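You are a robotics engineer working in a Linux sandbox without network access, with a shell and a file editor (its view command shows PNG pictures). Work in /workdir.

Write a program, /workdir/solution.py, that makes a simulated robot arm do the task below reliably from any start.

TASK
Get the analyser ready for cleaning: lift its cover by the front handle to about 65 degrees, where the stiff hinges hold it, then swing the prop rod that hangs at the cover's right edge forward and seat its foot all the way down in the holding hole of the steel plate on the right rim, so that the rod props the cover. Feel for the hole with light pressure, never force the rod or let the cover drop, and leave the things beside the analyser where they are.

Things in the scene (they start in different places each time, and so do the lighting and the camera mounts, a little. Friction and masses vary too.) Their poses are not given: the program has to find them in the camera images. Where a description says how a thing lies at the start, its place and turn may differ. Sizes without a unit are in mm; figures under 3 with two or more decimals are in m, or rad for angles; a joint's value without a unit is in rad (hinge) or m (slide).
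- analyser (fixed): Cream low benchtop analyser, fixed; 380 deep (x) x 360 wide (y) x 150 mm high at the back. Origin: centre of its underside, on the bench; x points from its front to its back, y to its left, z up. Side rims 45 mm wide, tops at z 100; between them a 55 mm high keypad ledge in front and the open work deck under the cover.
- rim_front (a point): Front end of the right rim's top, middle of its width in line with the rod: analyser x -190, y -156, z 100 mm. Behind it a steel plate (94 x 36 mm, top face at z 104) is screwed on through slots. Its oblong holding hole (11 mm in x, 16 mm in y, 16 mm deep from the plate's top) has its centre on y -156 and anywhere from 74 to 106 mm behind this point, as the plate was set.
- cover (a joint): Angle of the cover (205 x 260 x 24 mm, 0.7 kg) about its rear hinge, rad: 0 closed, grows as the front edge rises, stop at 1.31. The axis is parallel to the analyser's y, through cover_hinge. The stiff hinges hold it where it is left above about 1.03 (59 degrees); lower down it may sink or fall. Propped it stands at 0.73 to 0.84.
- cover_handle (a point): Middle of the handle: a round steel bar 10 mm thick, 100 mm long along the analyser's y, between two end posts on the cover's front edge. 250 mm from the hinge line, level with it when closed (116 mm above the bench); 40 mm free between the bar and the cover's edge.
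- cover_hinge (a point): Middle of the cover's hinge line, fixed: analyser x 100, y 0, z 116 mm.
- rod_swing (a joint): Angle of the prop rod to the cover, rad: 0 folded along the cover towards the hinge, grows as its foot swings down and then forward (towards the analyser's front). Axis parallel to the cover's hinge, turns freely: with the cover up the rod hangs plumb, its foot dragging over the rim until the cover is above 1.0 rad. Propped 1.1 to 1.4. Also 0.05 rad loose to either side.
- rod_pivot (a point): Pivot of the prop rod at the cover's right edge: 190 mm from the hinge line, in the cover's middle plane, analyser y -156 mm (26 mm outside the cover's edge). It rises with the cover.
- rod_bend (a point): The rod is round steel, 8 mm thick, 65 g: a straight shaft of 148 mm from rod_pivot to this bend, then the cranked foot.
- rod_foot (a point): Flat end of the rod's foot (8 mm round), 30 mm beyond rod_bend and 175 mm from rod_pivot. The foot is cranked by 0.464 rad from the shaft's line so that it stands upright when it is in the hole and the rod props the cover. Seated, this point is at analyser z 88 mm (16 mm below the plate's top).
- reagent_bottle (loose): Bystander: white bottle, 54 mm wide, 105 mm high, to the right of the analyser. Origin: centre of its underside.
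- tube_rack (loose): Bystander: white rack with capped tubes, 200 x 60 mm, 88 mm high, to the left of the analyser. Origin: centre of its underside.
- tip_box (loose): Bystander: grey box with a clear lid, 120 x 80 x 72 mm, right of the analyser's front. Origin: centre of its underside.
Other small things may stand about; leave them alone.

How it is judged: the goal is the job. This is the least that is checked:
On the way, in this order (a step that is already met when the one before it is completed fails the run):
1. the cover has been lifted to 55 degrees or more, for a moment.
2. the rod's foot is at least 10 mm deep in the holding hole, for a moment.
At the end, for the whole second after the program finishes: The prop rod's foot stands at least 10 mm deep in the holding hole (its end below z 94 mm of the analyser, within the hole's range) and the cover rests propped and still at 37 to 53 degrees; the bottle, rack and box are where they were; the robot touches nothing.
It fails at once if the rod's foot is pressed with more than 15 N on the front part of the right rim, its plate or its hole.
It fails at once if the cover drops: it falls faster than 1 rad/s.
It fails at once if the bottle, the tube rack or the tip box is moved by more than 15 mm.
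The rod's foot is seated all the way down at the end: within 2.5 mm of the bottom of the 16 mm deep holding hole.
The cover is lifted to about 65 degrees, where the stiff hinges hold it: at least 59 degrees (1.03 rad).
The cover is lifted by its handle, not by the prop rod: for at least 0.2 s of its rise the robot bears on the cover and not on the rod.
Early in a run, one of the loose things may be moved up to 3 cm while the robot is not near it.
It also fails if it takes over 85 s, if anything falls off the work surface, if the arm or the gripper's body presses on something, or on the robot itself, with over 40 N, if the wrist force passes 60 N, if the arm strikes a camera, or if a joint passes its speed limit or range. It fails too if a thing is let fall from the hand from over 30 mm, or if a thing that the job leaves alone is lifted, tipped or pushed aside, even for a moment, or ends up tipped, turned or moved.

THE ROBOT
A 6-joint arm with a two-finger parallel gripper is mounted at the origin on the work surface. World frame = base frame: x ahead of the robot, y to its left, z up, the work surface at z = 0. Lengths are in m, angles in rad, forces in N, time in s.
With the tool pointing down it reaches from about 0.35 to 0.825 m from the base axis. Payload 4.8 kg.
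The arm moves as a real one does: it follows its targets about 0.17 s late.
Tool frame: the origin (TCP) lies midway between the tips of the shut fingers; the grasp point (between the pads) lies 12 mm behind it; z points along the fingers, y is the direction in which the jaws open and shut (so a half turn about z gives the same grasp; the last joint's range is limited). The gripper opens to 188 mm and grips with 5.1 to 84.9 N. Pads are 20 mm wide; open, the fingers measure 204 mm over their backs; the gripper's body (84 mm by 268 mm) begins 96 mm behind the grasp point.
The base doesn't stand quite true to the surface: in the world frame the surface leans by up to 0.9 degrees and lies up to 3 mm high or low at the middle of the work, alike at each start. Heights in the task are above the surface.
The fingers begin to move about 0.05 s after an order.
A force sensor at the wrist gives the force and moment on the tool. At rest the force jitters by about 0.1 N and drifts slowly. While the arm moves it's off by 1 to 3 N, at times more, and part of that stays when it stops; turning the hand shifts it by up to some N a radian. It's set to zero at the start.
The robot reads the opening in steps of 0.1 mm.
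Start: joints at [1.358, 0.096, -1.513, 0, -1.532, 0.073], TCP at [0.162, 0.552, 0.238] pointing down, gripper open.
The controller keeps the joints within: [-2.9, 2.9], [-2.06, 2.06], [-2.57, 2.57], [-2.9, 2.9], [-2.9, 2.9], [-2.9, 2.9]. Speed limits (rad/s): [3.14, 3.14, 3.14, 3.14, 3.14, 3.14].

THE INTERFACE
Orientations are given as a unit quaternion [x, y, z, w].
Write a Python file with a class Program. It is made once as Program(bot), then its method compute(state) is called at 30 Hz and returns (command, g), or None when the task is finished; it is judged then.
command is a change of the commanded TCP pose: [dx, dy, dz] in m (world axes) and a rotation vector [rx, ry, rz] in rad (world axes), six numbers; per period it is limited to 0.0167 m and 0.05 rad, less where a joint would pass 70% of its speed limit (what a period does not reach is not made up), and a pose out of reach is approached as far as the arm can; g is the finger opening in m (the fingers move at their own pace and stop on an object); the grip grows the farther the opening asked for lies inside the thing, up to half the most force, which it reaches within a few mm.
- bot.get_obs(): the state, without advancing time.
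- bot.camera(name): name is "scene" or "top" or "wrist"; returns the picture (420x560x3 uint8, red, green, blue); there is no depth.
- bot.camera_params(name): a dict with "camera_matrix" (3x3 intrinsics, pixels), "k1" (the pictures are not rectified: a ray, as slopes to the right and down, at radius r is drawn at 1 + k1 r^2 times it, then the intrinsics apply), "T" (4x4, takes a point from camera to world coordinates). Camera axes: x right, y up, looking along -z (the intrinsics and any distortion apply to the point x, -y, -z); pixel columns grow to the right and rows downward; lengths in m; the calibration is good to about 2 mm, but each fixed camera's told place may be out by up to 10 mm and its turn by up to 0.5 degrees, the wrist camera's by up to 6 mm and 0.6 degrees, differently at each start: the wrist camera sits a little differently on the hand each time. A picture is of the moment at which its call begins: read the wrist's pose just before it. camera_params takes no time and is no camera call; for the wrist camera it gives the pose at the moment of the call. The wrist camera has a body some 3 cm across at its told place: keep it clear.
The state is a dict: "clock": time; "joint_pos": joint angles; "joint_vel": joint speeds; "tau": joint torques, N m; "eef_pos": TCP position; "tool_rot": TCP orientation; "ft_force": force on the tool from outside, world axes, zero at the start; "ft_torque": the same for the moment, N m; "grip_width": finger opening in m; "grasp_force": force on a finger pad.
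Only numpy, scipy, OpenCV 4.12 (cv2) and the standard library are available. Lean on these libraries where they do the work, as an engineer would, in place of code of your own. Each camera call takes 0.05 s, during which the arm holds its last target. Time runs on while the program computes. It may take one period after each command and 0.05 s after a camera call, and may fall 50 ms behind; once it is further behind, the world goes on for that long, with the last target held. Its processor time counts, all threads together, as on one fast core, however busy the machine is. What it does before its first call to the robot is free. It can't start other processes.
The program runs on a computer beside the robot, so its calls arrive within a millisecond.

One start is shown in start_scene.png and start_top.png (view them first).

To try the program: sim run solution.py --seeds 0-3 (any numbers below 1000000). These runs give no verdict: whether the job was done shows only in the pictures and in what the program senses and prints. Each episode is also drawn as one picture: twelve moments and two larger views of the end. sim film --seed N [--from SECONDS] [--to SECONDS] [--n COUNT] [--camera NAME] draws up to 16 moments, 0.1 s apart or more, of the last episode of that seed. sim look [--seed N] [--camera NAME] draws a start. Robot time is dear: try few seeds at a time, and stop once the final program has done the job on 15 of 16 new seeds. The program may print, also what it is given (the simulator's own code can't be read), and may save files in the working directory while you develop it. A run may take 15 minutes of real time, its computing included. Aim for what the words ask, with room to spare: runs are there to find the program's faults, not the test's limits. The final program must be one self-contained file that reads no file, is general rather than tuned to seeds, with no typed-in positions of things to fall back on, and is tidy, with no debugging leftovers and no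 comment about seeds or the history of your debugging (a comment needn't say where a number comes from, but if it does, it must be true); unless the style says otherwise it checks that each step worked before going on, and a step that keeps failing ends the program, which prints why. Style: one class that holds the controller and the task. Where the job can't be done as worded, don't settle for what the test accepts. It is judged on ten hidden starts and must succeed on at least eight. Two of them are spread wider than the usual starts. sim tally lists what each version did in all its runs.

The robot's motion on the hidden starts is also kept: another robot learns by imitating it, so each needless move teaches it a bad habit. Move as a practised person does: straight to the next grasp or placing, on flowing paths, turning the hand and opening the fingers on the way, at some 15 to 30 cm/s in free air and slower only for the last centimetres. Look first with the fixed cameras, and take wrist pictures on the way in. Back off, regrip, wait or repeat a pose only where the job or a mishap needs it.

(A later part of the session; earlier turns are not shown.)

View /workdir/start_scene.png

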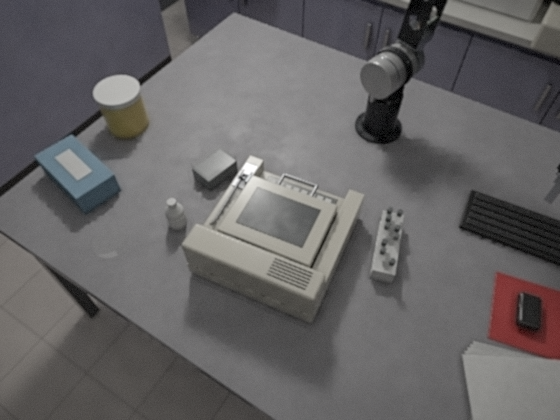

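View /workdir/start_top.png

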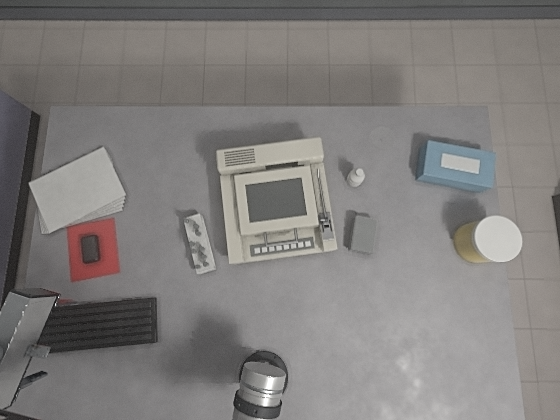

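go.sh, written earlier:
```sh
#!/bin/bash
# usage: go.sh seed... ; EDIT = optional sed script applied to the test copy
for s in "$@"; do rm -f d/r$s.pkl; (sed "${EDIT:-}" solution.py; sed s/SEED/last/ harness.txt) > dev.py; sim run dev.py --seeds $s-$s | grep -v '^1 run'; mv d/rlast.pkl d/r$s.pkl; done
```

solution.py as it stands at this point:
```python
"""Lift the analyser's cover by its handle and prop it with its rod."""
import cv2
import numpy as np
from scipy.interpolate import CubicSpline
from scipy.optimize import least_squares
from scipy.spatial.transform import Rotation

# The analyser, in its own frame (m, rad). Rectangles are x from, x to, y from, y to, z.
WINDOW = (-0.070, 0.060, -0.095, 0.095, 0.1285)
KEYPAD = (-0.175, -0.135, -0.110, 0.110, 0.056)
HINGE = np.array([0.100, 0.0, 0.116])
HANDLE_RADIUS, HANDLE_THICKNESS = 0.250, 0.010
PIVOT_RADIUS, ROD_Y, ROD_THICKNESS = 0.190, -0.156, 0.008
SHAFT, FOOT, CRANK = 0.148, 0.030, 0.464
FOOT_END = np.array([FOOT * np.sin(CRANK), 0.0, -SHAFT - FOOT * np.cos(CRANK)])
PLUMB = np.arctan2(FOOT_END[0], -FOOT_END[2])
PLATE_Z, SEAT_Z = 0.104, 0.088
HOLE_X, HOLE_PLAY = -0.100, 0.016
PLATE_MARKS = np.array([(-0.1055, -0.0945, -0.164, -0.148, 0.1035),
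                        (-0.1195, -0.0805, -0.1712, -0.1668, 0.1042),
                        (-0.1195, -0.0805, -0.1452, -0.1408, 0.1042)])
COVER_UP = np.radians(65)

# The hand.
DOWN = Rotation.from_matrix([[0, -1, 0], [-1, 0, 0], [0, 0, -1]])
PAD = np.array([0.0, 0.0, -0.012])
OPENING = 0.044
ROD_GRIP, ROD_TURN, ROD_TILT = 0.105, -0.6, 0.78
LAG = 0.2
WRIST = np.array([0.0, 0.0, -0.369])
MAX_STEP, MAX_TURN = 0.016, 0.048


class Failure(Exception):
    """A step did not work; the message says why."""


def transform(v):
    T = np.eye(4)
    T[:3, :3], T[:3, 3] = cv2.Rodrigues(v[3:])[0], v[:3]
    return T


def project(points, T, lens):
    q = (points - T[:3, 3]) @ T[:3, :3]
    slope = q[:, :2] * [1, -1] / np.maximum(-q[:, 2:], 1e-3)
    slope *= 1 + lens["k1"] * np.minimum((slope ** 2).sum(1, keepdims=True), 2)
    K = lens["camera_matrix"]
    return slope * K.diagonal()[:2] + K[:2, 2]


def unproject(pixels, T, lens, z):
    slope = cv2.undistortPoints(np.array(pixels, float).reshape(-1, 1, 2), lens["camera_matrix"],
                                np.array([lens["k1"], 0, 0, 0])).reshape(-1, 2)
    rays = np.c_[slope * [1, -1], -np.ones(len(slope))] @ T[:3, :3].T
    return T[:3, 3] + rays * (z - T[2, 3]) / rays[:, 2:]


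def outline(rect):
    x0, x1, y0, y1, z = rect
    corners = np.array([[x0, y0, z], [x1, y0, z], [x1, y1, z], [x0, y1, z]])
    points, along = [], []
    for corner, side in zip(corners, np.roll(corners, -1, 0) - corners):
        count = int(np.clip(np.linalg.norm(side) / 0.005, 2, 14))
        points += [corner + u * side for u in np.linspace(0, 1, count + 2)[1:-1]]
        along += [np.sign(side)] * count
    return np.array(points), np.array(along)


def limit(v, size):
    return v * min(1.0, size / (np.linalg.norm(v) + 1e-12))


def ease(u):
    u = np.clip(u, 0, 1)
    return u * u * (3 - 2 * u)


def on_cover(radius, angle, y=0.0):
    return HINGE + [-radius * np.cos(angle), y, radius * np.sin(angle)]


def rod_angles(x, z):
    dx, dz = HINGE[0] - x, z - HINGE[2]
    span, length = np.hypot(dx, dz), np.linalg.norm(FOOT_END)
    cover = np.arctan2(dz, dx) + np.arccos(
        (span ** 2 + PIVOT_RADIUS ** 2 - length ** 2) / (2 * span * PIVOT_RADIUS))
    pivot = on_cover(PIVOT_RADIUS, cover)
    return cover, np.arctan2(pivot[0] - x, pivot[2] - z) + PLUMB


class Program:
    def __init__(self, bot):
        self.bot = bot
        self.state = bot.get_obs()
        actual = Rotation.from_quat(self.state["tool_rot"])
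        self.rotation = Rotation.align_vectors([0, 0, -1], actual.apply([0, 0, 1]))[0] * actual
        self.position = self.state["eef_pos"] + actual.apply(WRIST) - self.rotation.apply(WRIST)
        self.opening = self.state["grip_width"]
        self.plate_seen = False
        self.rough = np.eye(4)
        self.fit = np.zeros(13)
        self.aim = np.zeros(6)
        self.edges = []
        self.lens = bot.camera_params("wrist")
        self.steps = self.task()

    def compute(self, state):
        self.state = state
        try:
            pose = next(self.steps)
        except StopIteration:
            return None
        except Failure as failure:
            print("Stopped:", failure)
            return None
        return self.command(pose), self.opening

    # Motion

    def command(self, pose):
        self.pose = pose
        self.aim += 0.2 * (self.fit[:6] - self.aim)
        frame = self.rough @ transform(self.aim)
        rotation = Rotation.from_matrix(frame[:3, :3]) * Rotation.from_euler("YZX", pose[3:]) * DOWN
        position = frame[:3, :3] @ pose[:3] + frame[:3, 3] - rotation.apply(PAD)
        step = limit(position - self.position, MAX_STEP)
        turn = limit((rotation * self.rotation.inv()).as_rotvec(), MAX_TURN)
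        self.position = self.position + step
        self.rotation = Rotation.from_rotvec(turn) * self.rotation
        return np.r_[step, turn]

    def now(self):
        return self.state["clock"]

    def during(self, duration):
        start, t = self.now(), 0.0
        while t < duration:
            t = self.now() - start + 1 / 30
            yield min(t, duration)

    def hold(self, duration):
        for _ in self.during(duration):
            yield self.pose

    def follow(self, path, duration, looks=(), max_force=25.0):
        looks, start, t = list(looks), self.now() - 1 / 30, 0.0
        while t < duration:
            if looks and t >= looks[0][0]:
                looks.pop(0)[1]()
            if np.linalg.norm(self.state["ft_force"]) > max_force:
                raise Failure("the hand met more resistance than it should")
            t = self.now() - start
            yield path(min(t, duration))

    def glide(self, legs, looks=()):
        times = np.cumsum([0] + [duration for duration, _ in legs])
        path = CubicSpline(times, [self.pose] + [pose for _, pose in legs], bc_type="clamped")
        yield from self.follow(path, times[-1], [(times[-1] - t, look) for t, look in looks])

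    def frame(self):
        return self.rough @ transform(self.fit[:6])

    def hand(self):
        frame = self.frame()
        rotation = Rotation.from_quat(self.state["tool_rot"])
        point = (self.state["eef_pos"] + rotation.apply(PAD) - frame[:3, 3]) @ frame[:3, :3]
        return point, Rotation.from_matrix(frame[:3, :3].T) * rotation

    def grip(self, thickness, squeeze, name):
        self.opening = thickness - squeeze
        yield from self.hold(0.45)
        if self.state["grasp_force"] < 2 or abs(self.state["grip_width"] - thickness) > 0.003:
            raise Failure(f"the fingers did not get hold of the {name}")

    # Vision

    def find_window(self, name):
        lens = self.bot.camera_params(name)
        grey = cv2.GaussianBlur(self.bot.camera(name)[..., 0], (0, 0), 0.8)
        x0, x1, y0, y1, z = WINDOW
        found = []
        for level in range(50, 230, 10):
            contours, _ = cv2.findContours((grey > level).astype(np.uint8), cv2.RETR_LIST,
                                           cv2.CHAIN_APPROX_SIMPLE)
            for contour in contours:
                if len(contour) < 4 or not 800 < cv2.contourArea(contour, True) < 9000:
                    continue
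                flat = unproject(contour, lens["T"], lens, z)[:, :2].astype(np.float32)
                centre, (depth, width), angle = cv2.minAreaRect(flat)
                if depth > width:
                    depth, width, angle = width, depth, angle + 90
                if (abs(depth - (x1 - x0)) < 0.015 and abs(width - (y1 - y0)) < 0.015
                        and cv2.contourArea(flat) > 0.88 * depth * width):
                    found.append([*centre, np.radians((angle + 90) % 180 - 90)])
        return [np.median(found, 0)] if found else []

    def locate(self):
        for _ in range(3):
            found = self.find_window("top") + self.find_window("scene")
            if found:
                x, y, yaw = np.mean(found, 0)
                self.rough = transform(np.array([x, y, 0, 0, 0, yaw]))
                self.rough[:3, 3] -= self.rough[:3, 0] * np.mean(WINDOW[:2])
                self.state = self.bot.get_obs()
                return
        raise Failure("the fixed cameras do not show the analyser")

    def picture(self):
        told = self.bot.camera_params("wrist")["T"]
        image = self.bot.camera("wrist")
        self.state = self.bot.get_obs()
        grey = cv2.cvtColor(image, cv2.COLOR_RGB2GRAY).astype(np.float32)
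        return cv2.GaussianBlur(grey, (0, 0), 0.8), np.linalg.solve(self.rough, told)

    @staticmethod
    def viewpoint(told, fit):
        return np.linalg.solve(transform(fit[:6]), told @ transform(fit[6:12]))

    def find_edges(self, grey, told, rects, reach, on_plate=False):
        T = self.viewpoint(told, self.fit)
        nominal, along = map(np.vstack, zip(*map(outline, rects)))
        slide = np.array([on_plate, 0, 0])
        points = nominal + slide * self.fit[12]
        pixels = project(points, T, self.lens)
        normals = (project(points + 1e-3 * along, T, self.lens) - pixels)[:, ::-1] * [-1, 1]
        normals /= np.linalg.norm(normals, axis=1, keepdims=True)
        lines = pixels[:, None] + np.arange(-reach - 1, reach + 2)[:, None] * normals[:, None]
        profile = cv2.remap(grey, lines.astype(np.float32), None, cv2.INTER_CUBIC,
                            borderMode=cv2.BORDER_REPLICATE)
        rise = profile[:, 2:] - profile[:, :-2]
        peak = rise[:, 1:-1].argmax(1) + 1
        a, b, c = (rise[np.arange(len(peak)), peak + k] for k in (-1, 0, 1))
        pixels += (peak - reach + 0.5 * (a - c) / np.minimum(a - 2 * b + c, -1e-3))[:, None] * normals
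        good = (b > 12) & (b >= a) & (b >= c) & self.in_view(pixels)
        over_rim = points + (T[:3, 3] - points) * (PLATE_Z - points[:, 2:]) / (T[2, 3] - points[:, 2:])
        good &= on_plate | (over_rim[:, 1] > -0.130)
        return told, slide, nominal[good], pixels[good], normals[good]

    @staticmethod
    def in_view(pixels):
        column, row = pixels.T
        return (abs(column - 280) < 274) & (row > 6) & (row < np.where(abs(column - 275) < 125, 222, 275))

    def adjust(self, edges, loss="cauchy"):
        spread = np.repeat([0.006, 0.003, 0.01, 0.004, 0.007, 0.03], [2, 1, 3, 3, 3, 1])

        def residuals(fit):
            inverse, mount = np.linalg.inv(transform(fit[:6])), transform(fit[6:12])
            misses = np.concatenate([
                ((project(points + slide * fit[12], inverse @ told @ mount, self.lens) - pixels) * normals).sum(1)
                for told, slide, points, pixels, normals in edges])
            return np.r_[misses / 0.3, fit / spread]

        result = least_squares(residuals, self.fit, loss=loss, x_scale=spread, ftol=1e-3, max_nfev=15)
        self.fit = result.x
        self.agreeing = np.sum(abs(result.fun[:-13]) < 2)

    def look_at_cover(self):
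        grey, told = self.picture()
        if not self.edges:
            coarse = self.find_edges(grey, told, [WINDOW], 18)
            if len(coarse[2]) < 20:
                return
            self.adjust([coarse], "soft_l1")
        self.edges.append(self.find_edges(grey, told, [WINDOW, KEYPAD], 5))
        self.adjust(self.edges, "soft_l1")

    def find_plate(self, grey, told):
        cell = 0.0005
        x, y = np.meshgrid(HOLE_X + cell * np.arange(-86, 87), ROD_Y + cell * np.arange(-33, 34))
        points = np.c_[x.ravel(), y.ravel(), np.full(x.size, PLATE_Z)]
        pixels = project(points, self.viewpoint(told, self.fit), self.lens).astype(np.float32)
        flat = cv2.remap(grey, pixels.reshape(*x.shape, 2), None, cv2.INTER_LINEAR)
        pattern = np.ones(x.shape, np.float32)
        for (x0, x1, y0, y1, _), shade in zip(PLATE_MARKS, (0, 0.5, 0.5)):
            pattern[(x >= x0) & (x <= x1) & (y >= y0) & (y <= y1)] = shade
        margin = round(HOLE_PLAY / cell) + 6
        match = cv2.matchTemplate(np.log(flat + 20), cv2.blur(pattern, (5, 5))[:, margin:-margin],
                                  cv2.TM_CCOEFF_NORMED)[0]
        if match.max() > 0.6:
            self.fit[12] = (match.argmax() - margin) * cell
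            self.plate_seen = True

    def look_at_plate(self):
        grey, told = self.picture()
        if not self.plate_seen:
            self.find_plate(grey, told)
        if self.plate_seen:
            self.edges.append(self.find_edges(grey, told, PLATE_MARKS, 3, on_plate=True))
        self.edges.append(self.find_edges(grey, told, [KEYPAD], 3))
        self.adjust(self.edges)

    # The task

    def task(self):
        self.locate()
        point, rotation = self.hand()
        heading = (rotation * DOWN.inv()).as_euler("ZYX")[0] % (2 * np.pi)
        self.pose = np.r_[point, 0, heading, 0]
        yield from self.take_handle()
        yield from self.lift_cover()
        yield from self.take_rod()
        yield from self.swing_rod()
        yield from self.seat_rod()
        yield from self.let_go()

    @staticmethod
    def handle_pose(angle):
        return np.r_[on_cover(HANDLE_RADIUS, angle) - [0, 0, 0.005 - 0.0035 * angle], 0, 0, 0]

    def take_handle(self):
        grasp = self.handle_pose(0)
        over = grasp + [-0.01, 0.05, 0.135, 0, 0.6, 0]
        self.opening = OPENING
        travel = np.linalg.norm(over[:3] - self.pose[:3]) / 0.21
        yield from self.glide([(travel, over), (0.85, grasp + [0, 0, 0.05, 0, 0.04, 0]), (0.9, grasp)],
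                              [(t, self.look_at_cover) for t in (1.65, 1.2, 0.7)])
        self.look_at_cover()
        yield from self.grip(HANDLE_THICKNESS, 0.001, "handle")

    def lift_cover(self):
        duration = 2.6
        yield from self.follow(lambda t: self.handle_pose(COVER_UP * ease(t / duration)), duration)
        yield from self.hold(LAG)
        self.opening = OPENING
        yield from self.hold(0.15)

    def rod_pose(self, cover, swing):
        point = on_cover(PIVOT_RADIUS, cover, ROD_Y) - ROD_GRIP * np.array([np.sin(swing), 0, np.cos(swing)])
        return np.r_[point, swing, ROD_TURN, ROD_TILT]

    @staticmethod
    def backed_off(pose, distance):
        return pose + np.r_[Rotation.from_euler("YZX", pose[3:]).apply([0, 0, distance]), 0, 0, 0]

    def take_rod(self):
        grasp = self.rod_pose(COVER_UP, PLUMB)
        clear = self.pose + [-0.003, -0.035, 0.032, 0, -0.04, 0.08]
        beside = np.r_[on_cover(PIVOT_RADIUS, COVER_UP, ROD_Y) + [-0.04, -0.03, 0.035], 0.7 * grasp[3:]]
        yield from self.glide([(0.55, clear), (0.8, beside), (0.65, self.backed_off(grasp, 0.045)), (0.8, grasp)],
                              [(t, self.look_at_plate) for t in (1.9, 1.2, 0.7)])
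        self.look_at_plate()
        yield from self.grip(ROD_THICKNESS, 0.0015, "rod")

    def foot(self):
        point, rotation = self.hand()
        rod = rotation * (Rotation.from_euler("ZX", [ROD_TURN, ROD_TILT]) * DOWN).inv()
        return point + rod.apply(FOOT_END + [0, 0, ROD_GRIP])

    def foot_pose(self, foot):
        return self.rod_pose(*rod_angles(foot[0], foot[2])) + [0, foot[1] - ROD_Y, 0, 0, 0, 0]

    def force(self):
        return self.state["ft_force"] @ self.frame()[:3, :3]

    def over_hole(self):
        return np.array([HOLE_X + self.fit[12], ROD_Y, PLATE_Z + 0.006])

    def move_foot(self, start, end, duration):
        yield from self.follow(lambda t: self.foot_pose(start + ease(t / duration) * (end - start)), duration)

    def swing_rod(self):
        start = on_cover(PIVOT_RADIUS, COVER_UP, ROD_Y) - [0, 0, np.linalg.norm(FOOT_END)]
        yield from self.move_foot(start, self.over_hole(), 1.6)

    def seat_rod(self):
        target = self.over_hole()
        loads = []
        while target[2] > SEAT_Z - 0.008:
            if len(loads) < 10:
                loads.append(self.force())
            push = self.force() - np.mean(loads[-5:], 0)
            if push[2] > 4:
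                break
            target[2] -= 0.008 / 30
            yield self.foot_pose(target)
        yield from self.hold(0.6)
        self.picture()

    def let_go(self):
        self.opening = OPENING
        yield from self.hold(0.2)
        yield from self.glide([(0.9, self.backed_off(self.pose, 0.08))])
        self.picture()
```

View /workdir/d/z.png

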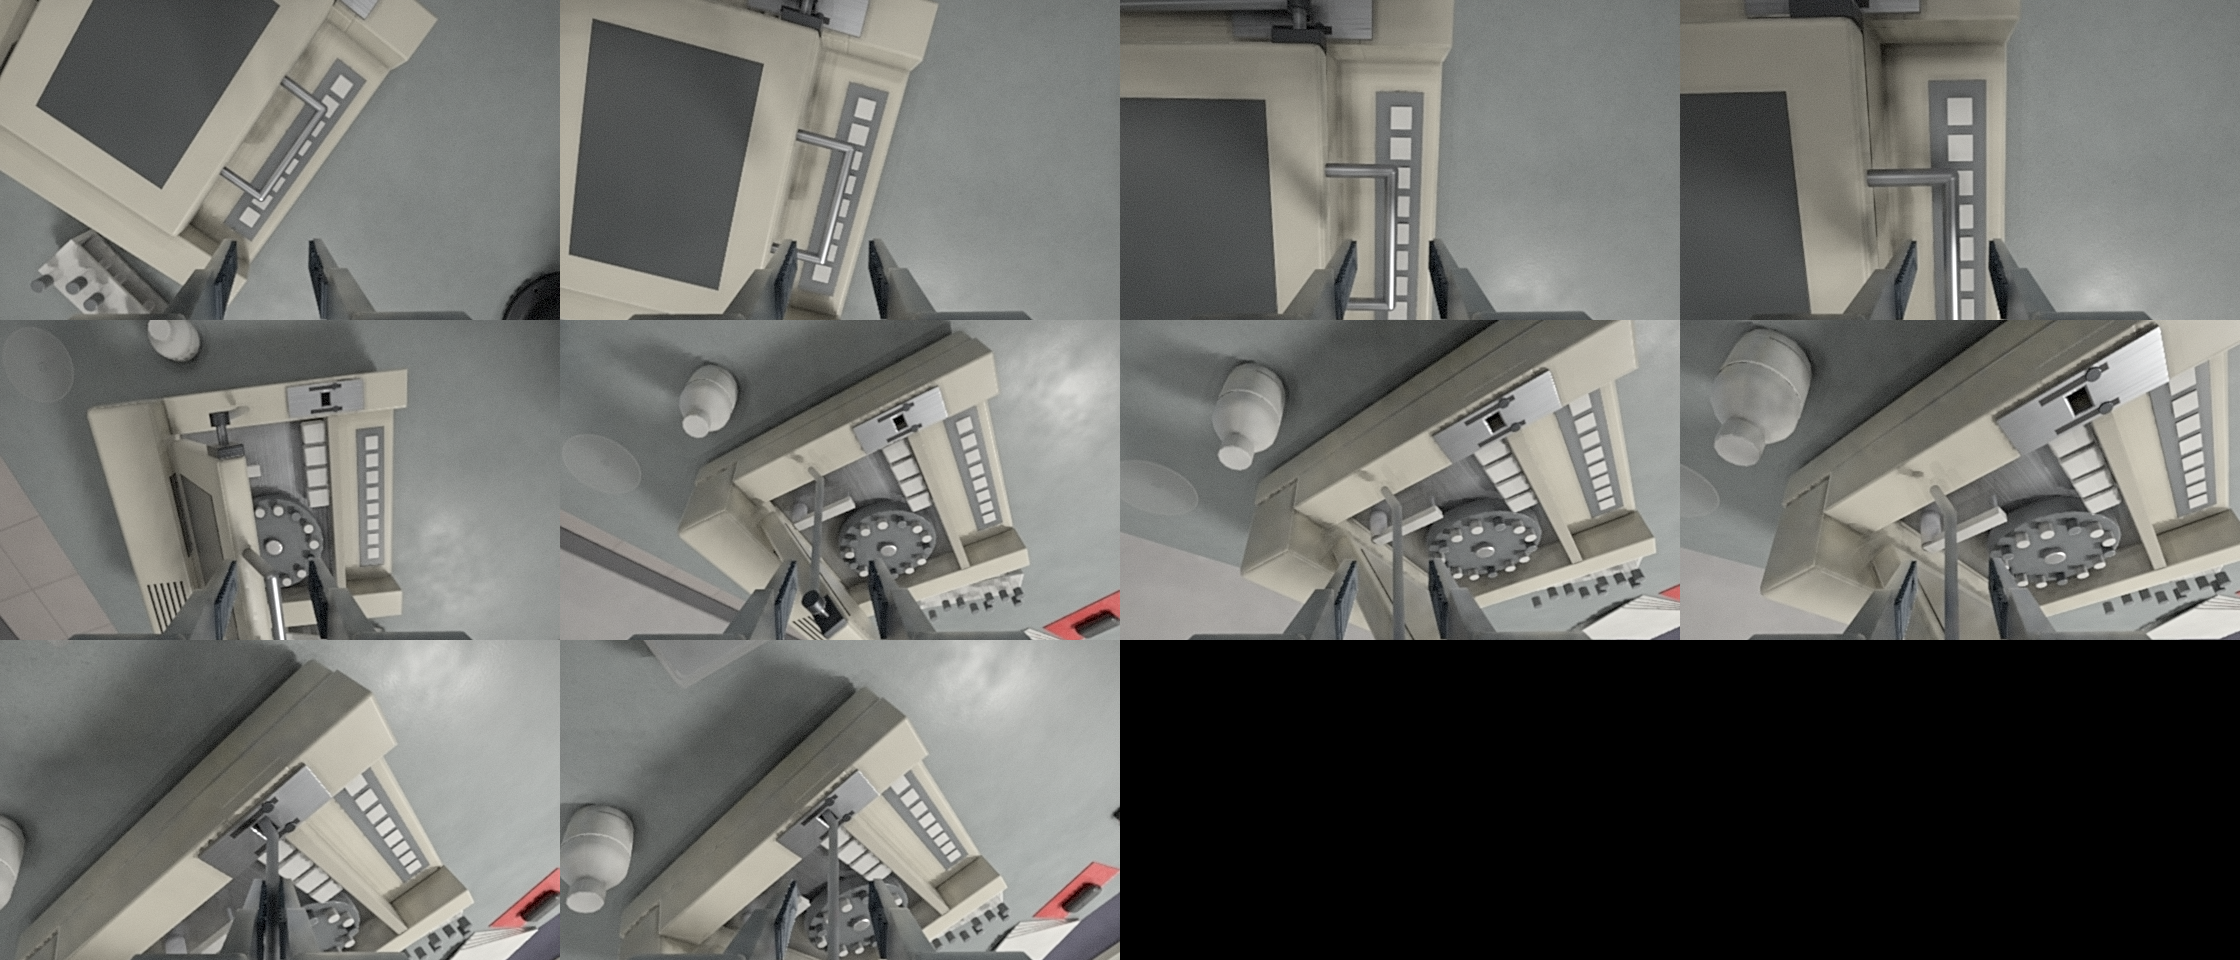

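```bash
cd /workdir; cat > solution.py <<'E'
"""Lift the analyser's cover by its handle and prop it with its rod.

The fixed cameras place the analyser roughly. Wrist pictures taken on the way refine its pose, the
wrist camera's mount and the setting of the steel plate in one fit. The rod is seated by feel.

Moves are planned in the analyser's frame. A pose is the grasp point and three angles from the
upright hand: swing (about y, with the rod), turn (about z) and tilt (about x).
"""
import cv2
import numpy as np
from scipy.interpolate import CubicSpline
from scipy.optimize import least_squares
from scipy.spatial.transform import Rotation

# The analyser, in its own frame (m, rad).
HINGE = np.array([0.100, 0.0, 0.116])
COVER_UP, COVER_HELD = np.radians(65.5), np.radians(61)
HANDLE_RADIUS, HANDLE_THICKNESS = 0.250, 0.010
PIVOT_RADIUS, ROD_Y, ROD_THICKNESS = 0.190, -0.156, 0.008
SHAFT, FOOT, CRANK = 0.148, 0.030, 0.464
FOOT_END = np.array([FOOT * np.sin(CRANK), 0.0, -SHAFT - FOOT * np.cos(CRANK)])  # from the pivot
PLUMB = np.arctan2(FOOT_END[0], -FOOT_END[2])  # swing of the shaft when the rod hangs free
PLATE_Z, SEAT_Z = 0.104, 0.088
HOLE_X, HOLE_PLAY = -0.100, 0.016

# Dark rectangles that serve as landmarks: x from, x to, y from, y to, z.
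WINDOW = (-0.070, 0.060, -0.095, 0.095, 0.1285)
KEYPAD = (-0.175, -0.135, -0.110, 0.110, 0.056)
HOLE_AND_SLOTS = [(-0.1055, -0.0945, -0.1640, -0.1480, 0.1035),  # with the plate set midway
                  (-0.1195, -0.0805, -0.1712, -0.1668, 0.1042),
                  (-0.1195, -0.0805, -0.1452, -0.1408, 0.1042)]

# The fit holds corrections to the analyser's pose, the camera's mount and the plate's setting.
BODY, MOUNT, SETTING = slice(0, 6), slice(6, 12), 12
FIT_SPREAD = np.repeat([0.006, 0.003, 0.01, 0.004, 0.007, 0.03], [2, 1, 3, 3, 3, 1])

# The arm and the hand.
PERIOD, LAG = 1 / 30, 0.2
MAX_STEP, MAX_TURN = 0.016, 0.048
SHOULDER, WRIST_REACH = np.array([0.0, 0.0, 0.244]), 0.87
WRIST, PAD = np.array([0.0, 0.0, -0.369]), np.array([0.0, 0.0, -0.012])  # in the tool frame
UPRIGHT = Rotation.from_matrix([[0, -1, 0], [-1, 0, 0], [0, 0, -1]])  # camera on the rod's side
OPENING = 0.044
ROD_GRIP, ROD_TILT = 0.105, 0.78  # the rod is held this far below its pivot, at this slant

# Feeling (N, m/s per N, m).
TOUCH, PRESS, OBSTRUCTED = 3.0, 6.0, 25.0
GIVE = 0.0007
SEARCH = 0.001 * np.array([(0, 0), (3, 0), (-3, 0), (0, 5), (0, -5), (3, 5), (-3, -5),
                           (6, 2), (-6, -2), (3, -5), (-3, 5)])


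class Failure(Exception):
    """A step did not work; the message says why."""


def transform(v):
    """4x4 matrix of a shift and a rotation vector."""
    T = np.eye(4)
    T[:3, :3], T[:3, 3] = cv2.Rodrigues(v[3:])[0], v[:3]
    return T


def project(points, T, lens):
    """Pixels at which a camera with pose T draws the points."""
    q = (points - T[:3, 3]) @ T[:3, :3]
    slope = q[:, :2] * [1, -1] / np.maximum(-q[:, 2:], 1e-3)
    slope *= 1 + lens["k1"] * np.minimum((slope ** 2).sum(1, keepdims=True), 2)
    K = lens["camera_matrix"]
    return slope * K.diagonal()[:2] + K[:2, 2]


def unproject(pixels, T, lens, z):
    """Points at height z that a camera with pose T draws at the pixels."""
    slope = cv2.undistortPoints(np.array(pixels, float).reshape(-1, 1, 2), lens["camera_matrix"],
                                np.array([lens["k1"], 0, 0, 0])).reshape(-1, 2)
    rays = np.c_[slope * [1, -1], -np.ones(len(slope))] @ T[:3, :3].T
    return T[:3, 3] + rays * (z - T[2, 3]) / rays[:, 2:]


def outline(rect):
    """Points on a rectangle's sides, and the anticlockwise direction of the side at each."""
    x0, x1, y0, y1, z = rect
    corners = np.array([[x0, y0, z], [x1, y0, z], [x1, y1, z], [x0, y1, z]])
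    points, along = [], []
    for corner, side in zip(corners, np.roll(corners, -1, 0) - corners):
        count = int(np.clip(np.linalg.norm(side) / 0.004, 2, 14))
        points += [corner + u * side for u in np.linspace(0, 1, count + 2)[1:-1]]
        along += [np.sign(side)] * count
    return np.array(points), np.array(along)


def in_view(pixels):
    """Which pixels of a wrist picture are hidden by neither the fingers nor the gripper's body."""
    aside, row = abs(pixels[:, 0] - 280), pixels[:, 1]
    return (aside < 274) & (row > 6) & (row < np.where(aside < 125, 222, 275))


def limit(v, size):
    return v * min(1.0, size / (np.linalg.norm(v) + 1e-12))


def ease(u):
    return u * u * (3 - 2 * u)


def attitude(angles):
    """Tool orientation for a swing, turn and tilt."""
    return Rotation.from_euler("YZX", angles) * UPRIGHT


def backed_off(pose, distance):
    return pose - np.r_[attitude(pose[3:]).apply([0, 0, distance]), 0, 0, 0]


def on_cover(radius, angle, y=0.0):
    return HINGE + [-radius * np.cos(angle), y, radius * np.sin(angle)]


def handle_pose(angle):
    """The bar is taken deep in the fingers, as it rolls towards their tips when the cover rises."""
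    return np.r_[on_cover(HANDLE_RADIUS, angle) - [0, 0, 0.005], 0, 0, 0]


def linkage_angles(foot):
    """Angle of the cover and swing of the shaft that bring the foot's end to a point."""
    dx, dz = HINGE[0] - foot[0], foot[2] - HINGE[2]
    span, length = np.hypot(dx, dz), np.linalg.norm(FOOT_END)
    cover = np.arctan2(dz, dx) + np.arccos(
        (span ** 2 + PIVOT_RADIUS ** 2 - length ** 2) / (2 * span * PIVOT_RADIUS))
    up = on_cover(PIVOT_RADIUS, cover) - foot
    return cover, np.arctan2(up[0], up[2]) + PLUMB


class Program:
    """The task is a generator that yields one pose per control period."""

    def __init__(self, bot):
        self.bot = bot
        self.state = bot.get_obs()
        self.lens = bot.camera_params("wrist")
        # The commanded pose starts pointing straight down; the real wrist is a little off it.
        actual = Rotation.from_quat(self.state["tool_rot"])
        self.rotation = Rotation.align_vectors([0, 0, -1], actual.apply([0, 0, 1]))[0] * actual
        self.position = self.state["eef_pos"] + actual.apply(WRIST) - self.rotation.apply(WRIST)
        self.opening = OPENING
        self.pose = None
        self.rough = np.eye(4)  # the analyser's pose according to the fixed cameras
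        self.fit = np.zeros(len(FIT_SPREAD))
        self.aim = np.zeros(6)  # follows fit[BODY] smoothly, so that a new picture causes no jerk
        self.edges = []
        self.plate_found = False
        self.cover = 0.0
        self.rod_turn = 0.0
        self.held_at = np.array([0.0, 0.0, -ROD_GRIP])  # grasp point from the pivot, in rod axes
        self.steps = self.task()

    def compute(self, state):
        self.state = state
        try:
            self.pose = next(self.steps)
        except StopIteration:
            return None
        except Failure as failure:
            print("Stopped:", failure)
            return None
        return self.command(), self.opening

    # Sensing

    def now(self):
        return self.state["clock"]

    def frame(self):
        return self.rough @ transform(self.fit[BODY])

    def hand(self):
        """Measured grasp point and tool orientation."""
        frame = self.frame()
        rotation = Rotation.from_quat(self.state["tool_rot"])
        point = (self.state["eef_pos"] + rotation.apply(PAD) - frame[:3, 3]) @ frame[:3, :3]
        return point, Rotation.from_matrix(frame[:3, :3].T) * rotation

    def foot(self):
        """Where the end of the held rod is."""
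        point, rotation = self.hand()
        rod = rotation * attitude([0, self.rod_turn, ROD_TILT]).inv()
        return point + rod.apply(FOOT_END - self.held_at)

    def force(self):
        return self.state["ft_force"] @ self.frame()[:3, :3]

    def holds(self, thickness):
        return self.state["grasp_force"] > 5 and abs(self.state["grip_width"] - thickness) < 0.003

    # Motion

    def command(self):
        """The step from the last commanded TCP pose towards self.pose."""
        self.aim += 0.2 * (self.fit[BODY] - self.aim)
        frame = self.rough @ transform(self.aim)
        rotation = Rotation.from_matrix(frame[:3, :3]) * attitude(self.pose[3:])
        position = frame[:3, :3] @ self.pose[:3] + frame[:3, 3] - rotation.apply(PAD)
        step = limit(position - self.position, MAX_STEP)
        turn = limit((rotation * self.rotation.inv()).as_rotvec(), MAX_TURN)
        self.position = self.position + step
        self.rotation = Rotation.from_rotvec(turn) * self.rotation
        return np.r_[step, turn]

    def wait(self, duration, until=lambda: False):
        end = self.now() + duration
        while self.now() < end and not until():
            yield self.pose

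    def follow(self, path, duration, look=None, look_at=(), max_force=OBSTRUCTED):
        """Track path(t), calling look at each of the times look_at before the end."""
        look_at, start, rest, t = sorted(look_at), self.now() - PERIOD, self.force(), 0.0
        while t < duration:
            if look_at and duration - t <= look_at[-1]:
                look_at.pop()
                look()
            if np.linalg.norm(self.force() - rest) > max_force:
                raise Failure(f"the hand met more than {max_force:.0f} N on its way")
            t = self.now() - start
            yield path(min(t, duration))

    def glide(self, legs, look=None, look_at=()):
        """One smooth move through the legs, each a duration and a pose."""
        times = np.cumsum([0] + [duration for duration, _ in legs])
        path = CubicSpline(times, [self.pose] + [pose for _, pose in legs], bc_type="clamped")
        yield from self.follow(path, times[-1], look, look_at)

    def grip(self, name, thickness, squeeze):
        for _ in range(2):
            self.opening = thickness - squeeze
            yield from self.wait(0.9, until=lambda: self.holds(thickness))
            yield from self.wait(0.06)
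            if self.holds(thickness):
                return
            self.opening = OPENING
            yield from self.wait(0.6)
        raise Failure(f"the fingers do not get hold of the {name}")

    def release(self):
        def opened():
            return self.state["grip_width"] > OPENING / 2

        self.opening = OPENING
        yield from self.wait(1.0, until=opened)
        if not opened():
            raise Failure("the fingers do not open")

    # Vision

    def find_window(self, name):
        """[x, y, yaw] of the cover's window in a fixed camera's picture, or None."""
        lens = self.bot.camera_params(name)
        red = cv2.GaussianBlur(self.bot.camera(name)[..., 0], (0, 0), 0.8)
        x0, x1, y0, y1, z = WINDOW
        found = []
        for level in range(40, 240, 10):
            contours, _ = cv2.findContours((red > level).astype(np.uint8), cv2.RETR_LIST,
                                           cv2.CHAIN_APPROX_SIMPLE)
            for contour in contours:
                if not 800 < cv2.contourArea(contour, oriented=True) < 9000:
                    continue
                flat = unproject(contour, lens["T"], lens, z)[:, :2].astype(np.float32)
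                centre, (depth, width), angle = cv2.minAreaRect(flat)
                if depth > width:
                    depth, width, angle = width, depth, angle + 90
                if (abs(depth - (x1 - x0)) < 0.015 and abs(width - (y1 - y0)) < 0.015
                        and cv2.contourArea(flat) > 0.88 * depth * width):
                    found.append([*centre, np.radians((angle + 90) % 180 - 90)])
        return np.median(found, 0) if found else None

    def locate(self):
        """Place the analyser, its front towards the robot, with the fixed cameras."""
        for _ in range(3):
            found = [place for place in map(self.find_window, ("top", "scene")) if place is not None]
            if found:
                x, y, yaw = np.mean(found, 0)
                self.rough = transform(np.array([x, y, 0, 0, 0, yaw]))
                self.rough[:3, 3] -= self.rough[:3, 0] * np.mean(WINDOW[:2])
                self.state = self.bot.get_obs()
                return
        raise Failure("the fixed cameras do not show the analyser")

    def picture(self):
        """A grey wrist picture and the camera's told pose relative to the rough frame."""
        told = self.bot.camera_params("wrist")["T"]
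        grey = cv2.cvtColor(self.bot.camera("wrist"), cv2.COLOR_RGB2GRAY).astype(np.float32)
        self.state = self.bot.get_obs()
        return cv2.GaussianBlur(grey, (0, 0), 0.8), np.linalg.solve(self.rough, told)

    def viewpoint(self, told):
        return np.linalg.solve(transform(self.fit[BODY]), told @ transform(self.fit[MOUNT]))

    def find_edges(self, grey, told, rects, reach, on_plate=False):
        """Measure the rectangles' dark-to-light edges within reach pixels of where they should be."""
        T = self.viewpoint(told)
        nominal, along = map(np.vstack, zip(*map(outline, rects)))
        points = nominal + [on_plate * self.fit[SETTING], 0, 0]
        pixels = project(points, T, self.lens)
        normals = (project(points + 1e-3 * along, T, self.lens) - pixels)[:, ::-1] * [-1, 1]
        normals /= np.linalg.norm(normals, axis=1, keepdims=True)
        lines = pixels[:, None] + np.arange(-reach - 1, reach + 2)[:, None] * normals[:, None]
        profile = cv2.remap(grey, lines.astype(np.float32), None, cv2.INTER_CUBIC,
                            borderMode=cv2.BORDER_REPLICATE)
        rise = profile[:, 2:] - profile[:, :-2]
        peak = rise[:, 1:-1].argmax(1) + 1
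        a, b, c = (rise[np.arange(len(peak)), peak + k] for k in (-1, 0, 1))
        shift = peak - reach + 0.5 * (a - c) / np.minimum(a - 2 * b + c, -1e-3)
        pixels += shift[:, None] * normals
        good = (b > 10) & (b >= a) & (b >= c) & in_view(pixels)
        if not on_plate:  # the right rim may hide the point
            sight = T[:3, 3] - points
            good &= points[:, 1] + sight[:, 1] * (PLATE_Z - points[:, 2]) / sight[:, 2] > -0.130
        return dict(told=told, on_plate=on_plate, points=nominal[good], pixels=pixels[good],
                    normals=normals[good])

    def misses(self, fit, edges):
        """Pixel distances between measured edges and where a fit puts them."""
        inverse, mount = np.linalg.inv(transform(fit[BODY])), transform(fit[MOUNT])
        misses = [np.empty(0)]
        for seen in edges:
            pixels = project(seen["points"] + [seen["on_plate"] * fit[SETTING], 0, 0],
                             inverse @ seen["told"] @ mount, self.lens)
            misses.append(((pixels - seen["pixels"]) * seen["normals"]).sum(1))
        return np.concatenate(misses)

    def adjust(self, edges, loss):
        self.fit = least_squares(lambda fit: np.r_[self.misses(fit, edges) / 0.3, fit / FIT_SPREAD],
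                                 self.fit, loss=loss, x_scale=FIT_SPREAD, ftol=1e-3, max_nfev=15).x

    def support(self, on_plate):
        """How many edge points of the plate, or of the rest, agree with the fit."""
        edges = [seen for seen in self.edges if seen["on_plate"] == on_plate]
        return np.sum(abs(self.misses(self.fit, edges)) < 0.8)

    def look_at_cover(self):
        grey, told = self.picture()
        if not self.edges:
            coarse = self.find_edges(grey, told, [WINDOW], 22)
            if len(coarse["points"]) < 20:
                return
            self.adjust([coarse], "soft_l1")
        self.edges.append(self.find_edges(grey, told, [WINDOW, KEYPAD], 5))
        self.adjust(self.edges, "soft_l1")

    def find_plate(self, grey, told):
        """Find the plate's setting by sliding the pattern of its hole and slots along the rim."""
        cell = 0.0005
        x, y = np.meshgrid(HOLE_X + cell * np.arange(-86, 87), ROD_Y + cell * np.arange(-33, 34))
        points = np.c_[x.ravel(), y.ravel(), np.full(x.size, PLATE_Z)]
        pixels = project(points, self.viewpoint(told), self.lens).astype(np.float32)
        flat = cv2.remap(grey, pixels.reshape(*x.shape, 2), None, cv2.INTER_LINEAR)
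        pattern = np.ones(x.shape, np.float32)
        for (x0, x1, y0, y1, _), shade in zip(HOLE_AND_SLOTS, (0, 0.5, 0.5)):
            pattern[(x >= x0) & (x <= x1) & (y >= y0) & (y <= y1)] = shade
        margin = round(HOLE_PLAY / cell) + 6
        match = cv2.matchTemplate(np.log(flat + 20), cv2.blur(pattern, (5, 5))[2:-2, margin:-margin],
                                  cv2.TM_CCOEFF_NORMED).max(0)
        if match.max() > 0.6:
            self.fit[SETTING] = (match.argmax() - margin) * cell
            self.plate_found = True

    def look_at_plate(self):
        grey, told = self.picture()
        if not self.plate_found:
            self.find_plate(grey, told)
        if self.plate_found:
            self.edges.append(self.find_edges(grey, told, HOLE_AND_SLOTS, 3, on_plate=True))
        self.edges.append(self.find_edges(grey, told, [KEYPAD], 4))
        self.adjust(self.edges, "cauchy")

    def confirm(self, look, on_plate, name):
        """Take a last picture, and more only if too few edges support the fit."""
        for _ in range(3):
            look()
            if self.support(on_plate) >= 40:
                return
        raise Failure(f"the wrist camera does not make out the {name}")

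    # The task

    def task(self):
        self.locate()
        point, rotation = self.hand()
        turn = (rotation * UPRIGHT.inv()).as_euler("ZYX")[0] % (2 * np.pi)
        self.pose = np.r_[point, 0, turn, 0]
        yield from self.take_handle()
        yield from self.lift_cover()
        yield from self.take_rod()
        yield from self.seat_rod()
        yield from self.release()
        yield from self.glide([(0.8, backed_off(self.pose, 0.08))])

    def take_handle(self):
        grasp = handle_pose(0)
        # The hand is still turning in the first pictures, which shows up the camera's mount.
        over = grasp + [-0.01, 0.05, 0.13, 0, 0.6, 0]
        near = grasp + [0, 0, 0.05, 0, 0.04, 0]
        travel = max(np.linalg.norm(over[:3] - self.pose[:3]) / 0.21, self.pose[4] - over[4])
        yield from self.glide([(travel, over), (0.85, near), (0.9, grasp)],
                              self.look_at_cover, (1.65, 1.2, 0.7))
        self.confirm(self.look_at_cover, False, "cover")
        yield from self.grip("handle", HANDLE_THICKNESS, 0.001)

    def lift_cover(self):
        """Carry the handle along its arc, giving way to forces across the arc."""
        duration, rest, give = 2.3, self.force(), np.zeros(3)

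        def arc(t):
            angle = COVER_UP * ease(min(t / duration, 1))
            tangent = np.array([np.sin(angle), 0, np.cos(angle)])
            load = self.force() - rest
            give[:] = limit(give + GIVE * PERIOD * (load - tangent * (load @ tangent)), 0.008)
            return handle_pose(angle) + np.r_[give, 0, 0, 0]

        yield from self.follow(arc, duration + LAG, max_force=35)
        self.cover = np.arccos((HINGE[0] - self.hand()[0][0]) / HANDLE_RADIUS)
        if not (self.holds(HANDLE_THICKNESS) and self.cover > COVER_HELD):
            raise Failure("the cover did not come up to where its hinges hold it")
        yield from self.release()

    def rod_pose(self, cover, swing):
        point = on_cover(PIVOT_RADIUS, cover, ROD_Y) + Rotation.from_euler("y", swing).apply(self.held_at)
        return np.r_[point, swing, self.rod_turn, ROD_TILT]

    def foot_pose(self, foot):
        return self.rod_pose(*linkage_angles(foot)) + [0, foot[1] - ROD_Y, 0, 0, 0, 0]

    def over_hole(self):
        return np.array([HOLE_X + self.fit[SETTING], ROD_Y, PLATE_Z + 0.006])

    def in_reach(self, pose):
        wrist = pose[:3] + attitude(pose[3:]).apply(WRIST - PAD)
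        return np.linalg.norm(self.frame()[:3] @ np.r_[wrist, 1] - SHOULDER) < WRIST_REACH

    def take_rod(self):
        """Go round the cover's corner to the hanging rod, more from the front if it is far away."""
        for self.rod_turn in np.linspace(-0.6, -1.2, 7):
            grasp = self.rod_pose(self.cover, PLUMB)
            beside = np.r_[grasp[:3] + [-0.03, -0.025, 0.14], grasp[3:] * [0, 0.8, 0.65]]
            if all(map(self.in_reach, (beside, grasp, self.foot_pose(self.over_hole())))):
                break
        off_handle = self.pose + [-0.003, -0.035, 0.032, 0, 0.15 * self.rod_turn, 0.08]
        yield from self.glide([(0.55, off_handle), (0.5 - 0.5 * self.rod_turn, beside),
                               (0.65, backed_off(grasp, 0.045)), (0.8, grasp)],
                              self.look_at_plate, (1.8, 1.25, 0.7))
        self.confirm(self.look_at_plate, True, "holding hole")
        yield from self.grip("rod", ROD_THICKNESS, 0.0013)
        # The jaws centre the rod between them; in the pads' plane it stays where it hung.
        point, rotation = self.hand()
        miss, jaws = point - grasp[:3], rotation.apply([0, 1, 0])
        self.held_at += Rotation.from_euler("y", -PLUMB).apply(miss - jaws * (miss @ jaws))

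    def move_foot(self, legs):
        """One smooth move of the foot's end; the rod swings and the cover follows as they must."""
        times = np.cumsum([0] + [duration for duration, _ in legs])
        path = CubicSpline(times, [self.foot()] + [point for _, point in legs], bc_type="clamped")
        yield from self.follow(lambda t: self.foot_pose(path(t)), times[-1], max_force=14)

    def feel_down(self, start):
        """Lower the foot until it bears lightly on something, and return its height there."""
        target, rest = start.copy(), self.force()
        while target[2] > SEAT_Z - 0.010:
            load, height = self.force() - rest, self.foot()[2]
            midway = SEAT_Z + 0.002 < height < PLATE_Z - 0.003  # only the hole's walls rub here
            if load[2] > (PRESS if midway else TOUCH):
                target[2] = max(target[2], height - 0.0007)
                yield self.foot_pose(target)
                return height
            if load[2] < 1:  # follow the sensor's drift and the cover's changing weight
                rest[2] += load[2] * PERIOD / 0.5
            target[:2] += GIVE * PERIOD * (load[:2] - limit(load[:2], 1.5))
            target[2] -= PERIOD * np.interp(target[2] - SEAT_Z, [0.001, 0.004, 0.010, 0.013],
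                                            [0.006, 0.014, 0.014, 0.007])
            yield self.foot_pose(target)
        raise Failure("the foot meets nothing: the rod must have slipped in the fingers")

    def seat_rod(self):
        """Swing the foot over the hole and lower it; if it lands on the plate, feel around."""
        for attempt, offset in enumerate(SEARCH):
            spot = self.over_hole() + np.r_[offset, 0]
            if attempt == 0:
                yield from self.move_foot([(1.5, spot)])
            else:
                yield from self.move_foot([(0.5, np.r_[self.foot()[:2], spot[2]]), (0.3, spot)])
            if not self.holds(ROD_THICKNESS):
                raise Failure("the rod slipped out of the fingers")
            height = yield from self.feel_down(spot)
            if height < SEAT_Z + 0.004:
                return
        raise Failure("the foot does not go down into the hole; keeping hold so the cover cannot drop")
E
cat > sm.py <<'E'
import sys,pickle; from solution import *
np.set_printoptions(precision=1,suppress=True,linewidth=220,floatmode='fixed')
rows=[]
for s in sys.argv[1:]:
    d=pickle.load(open(f'd/r{s}.pkl','rb'));L=d['log'];x=d['extra'];W=[p for p in d['pics'] if p[0]=='wrist']
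    ph=lambda k:[l for l in L if k in l['ph']]; mx=lambda k:max([np.linalg.norm(l['F']) for l in ph(k)]+[0])
    fd=ph('feel_down');n=sum('feel_down' in b['ph'] and 'feel_down' not in a['ph'] for a,b in zip(L,L[1:]))
    print(s,'at',d['rough'][:2,3]*1e3,'%.0fdeg'%np.degrees(np.arcsin(d['rough'][1,0])),'T %.1f cover %.1f turn %.1f set %.1f'%(L[-1]['st']['clock'],np.degrees(x['cover']),x['rod_turn'],d['fit'][12]*1e3),'held',x['held_at']*1e3,'sup',*d['sup'],'Fmax appr %.0f lift %.0f torod %.0f swing %.0f'%(mx('take_handle'),mx('lift'),mx('take_rod'),mx('move_foot')),'cpu %.3f'%max(l['cpu'] for l in L[1:]))
    if fd:
        aft=[l for l in L if l['st']['clock']>=fd[0]['st']['clock']];dF=np.array([l['F']-fd[0]['F'] for l in aft])
        print('     tries',n,'foot',(fd[-1]['foot']-[HOLE_X+d['fit'][12],ROD_Y,SEAT_Z])*1e3,'F0',fd[0]['F'],'dF at end',fd[-1]['F']-fd[0]['F'],'max dFz %.1f |dF| %.1f'%(dF[:,2].max(),np.linalg.norm(dF,axis=1).max()))
    def crop(w,c,P,r=50):
        T=np.linalg.solve(d['rough']@transform(d['fit'][:6]),w[2]['T']@transform(d['fit'][6:12]));u=project(np.array([c]),T,w[2])[0].round()
        im=cv2.resize(cv2.getRectSubPix(w[3],(2*r+1,2*r+1),tuple(u)),(400,400),interpolation=cv2.INTER_CUBIC)
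        cv2.polylines(im,[((project(P,T,w[2])-u)*400/(2*r+1)+200).astype(np.int32)],0,(255,0,0));return im
    rod=lambda c,a:on_cover(.19,c,ROD_Y)+Rotation.from_euler('y',a).apply([[0,0,0],[0,0,-SHAFT],FOOT_END])
    h=np.array([HOLE_X+d['fit'][12],ROD_Y,SEAT_Z]);P=rod(x['cover'],PLUMB);Q=rod(*linkage_angles(h))
    rows.append(np.hstack([crop(W[min(7,len(W)-1)],P[1],P),crop(W[-1],h+[0,0,.02],Q,30)]));cv2.putText(rows[-1],s,(5,25),0,.9,(255,255,0),2)
rows+=[rows[0]*0]*(len(rows)%2)
cv2.imwrite('d/z.png',np.vstack([np.hstack(rows[i:i+2]) for i in range(0,len(rows),2)])[...,::-1])
E
sed -i "s/('hole','holes','sightings','edges','agreeing')}/('edges','cover','rod_turn','held_at')},sup=(s.support(False),s.support(True))/; s/        if r is None:/        if r is None:\n            s.bot.camera('wrist')/" harness.txt
./go.sh 1 4 9 10; python3 sm.py 1 4 9 10
```

View /workdir/d/z.png

```text
seed 1: ran (30.12 s)
  peaks (forces smoothed over 0.04 s; joint_speed as a share of its limit): {'wrist_N': 8.98, 'joint_speed': 0.22}
  printed:
    Stopped: the foot does not go down into the hole; keeping hold so the cover cannot drop
seed 1 drawn, picture: /workdir/pics/film_16_1.png
seed 4: ran (17.58 s)
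  peaks (forces smoothed over 0.04 s; joint_speed as a share of its limit): {'wrist_N': 9.5, 'joint_speed': 0.23}
seed 4 drawn, picture: /workdir/pics/film_17_4.png
seed 9: ran (21.48 s)
  peaks (forces smoothed over 0.04 s; joint_speed as a share of its limit): {'wrist_N': 8.84, 'joint_speed': 0.26}
seed 9 drawn, picture: /workdir/pics/film_18_9.png
seed 10: ran (30.22 s)
  peaks (forces smoothed over 0.04 s; joint_speed as a share of its limit): {'wrist_N': 8.32, 'joint_speed': 0.22}
  printed:
    Stopped: the foot does not go down into the hole; keeping hold so the cover cannot drop
seed 10 drawn, picture: /workdir/pics/film_19_10.png
1 at [600.0 128.4] 13deg T 28.8 cover 64.7 turn -0.6 set -12.0 held [   1.0    1.5 -105.9] sup 359 189 Fmax appr 4 lift 10 torod 4 swing 9 cpu 0.022
     tries 11 foot [-2.1  4.7 16.3] F0 [-0.9  1.6  0.8] dF at end [ 0.1 -6.6  3.3] max dFz 4.5 |dF| 10.5
4 at [637.5  10.5] -12deg T 16.2 cover 64.4 turn -0.6 set 14.4 held [   1.1    1.6 -105.2] sup 352 180 Fmax appr 3 lift 11 torod 4 swing 4 cpu 0.019
     tries 1 foot [0.1 0.0 0.3] F0 [-0.8  1.5  1.4] dF at end [ 0.7 -0.9  2.9] max dFz 3.6 |dF| 3.8
9 at [ 573.3 -132.0] 8deg T 20.1 cover 64.6 turn -0.6 set -6.2 held [   1.1    1.6 -104.8] sup 334 176 Fmax appr 3 lift 11 torod 5 swing 9 cpu 0.019
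     tries 3 foot [-5.3  0.2 -0.0] F0 [-4.6  1.1  4.1] dF at end [-0.5  0.7  2.8] max dFz 3.8 |dF| 8.1
10 at [606.5 -96.6] -10deg T 28.9 cover 64.6 turn -0.6 set -11.9 held [   1.2    1.8 -105.8] sup 359 184 Fmax appr 4 lift 10 torod 4 swing 9 cpu 0.039
     tries 11 foot [-1.6  4.8 16.2] F0 [-0.9  0.8  0.9] dF at end [ 0.4 -5.5  2.7] max dFz 4.7 |dF| 9.4
```

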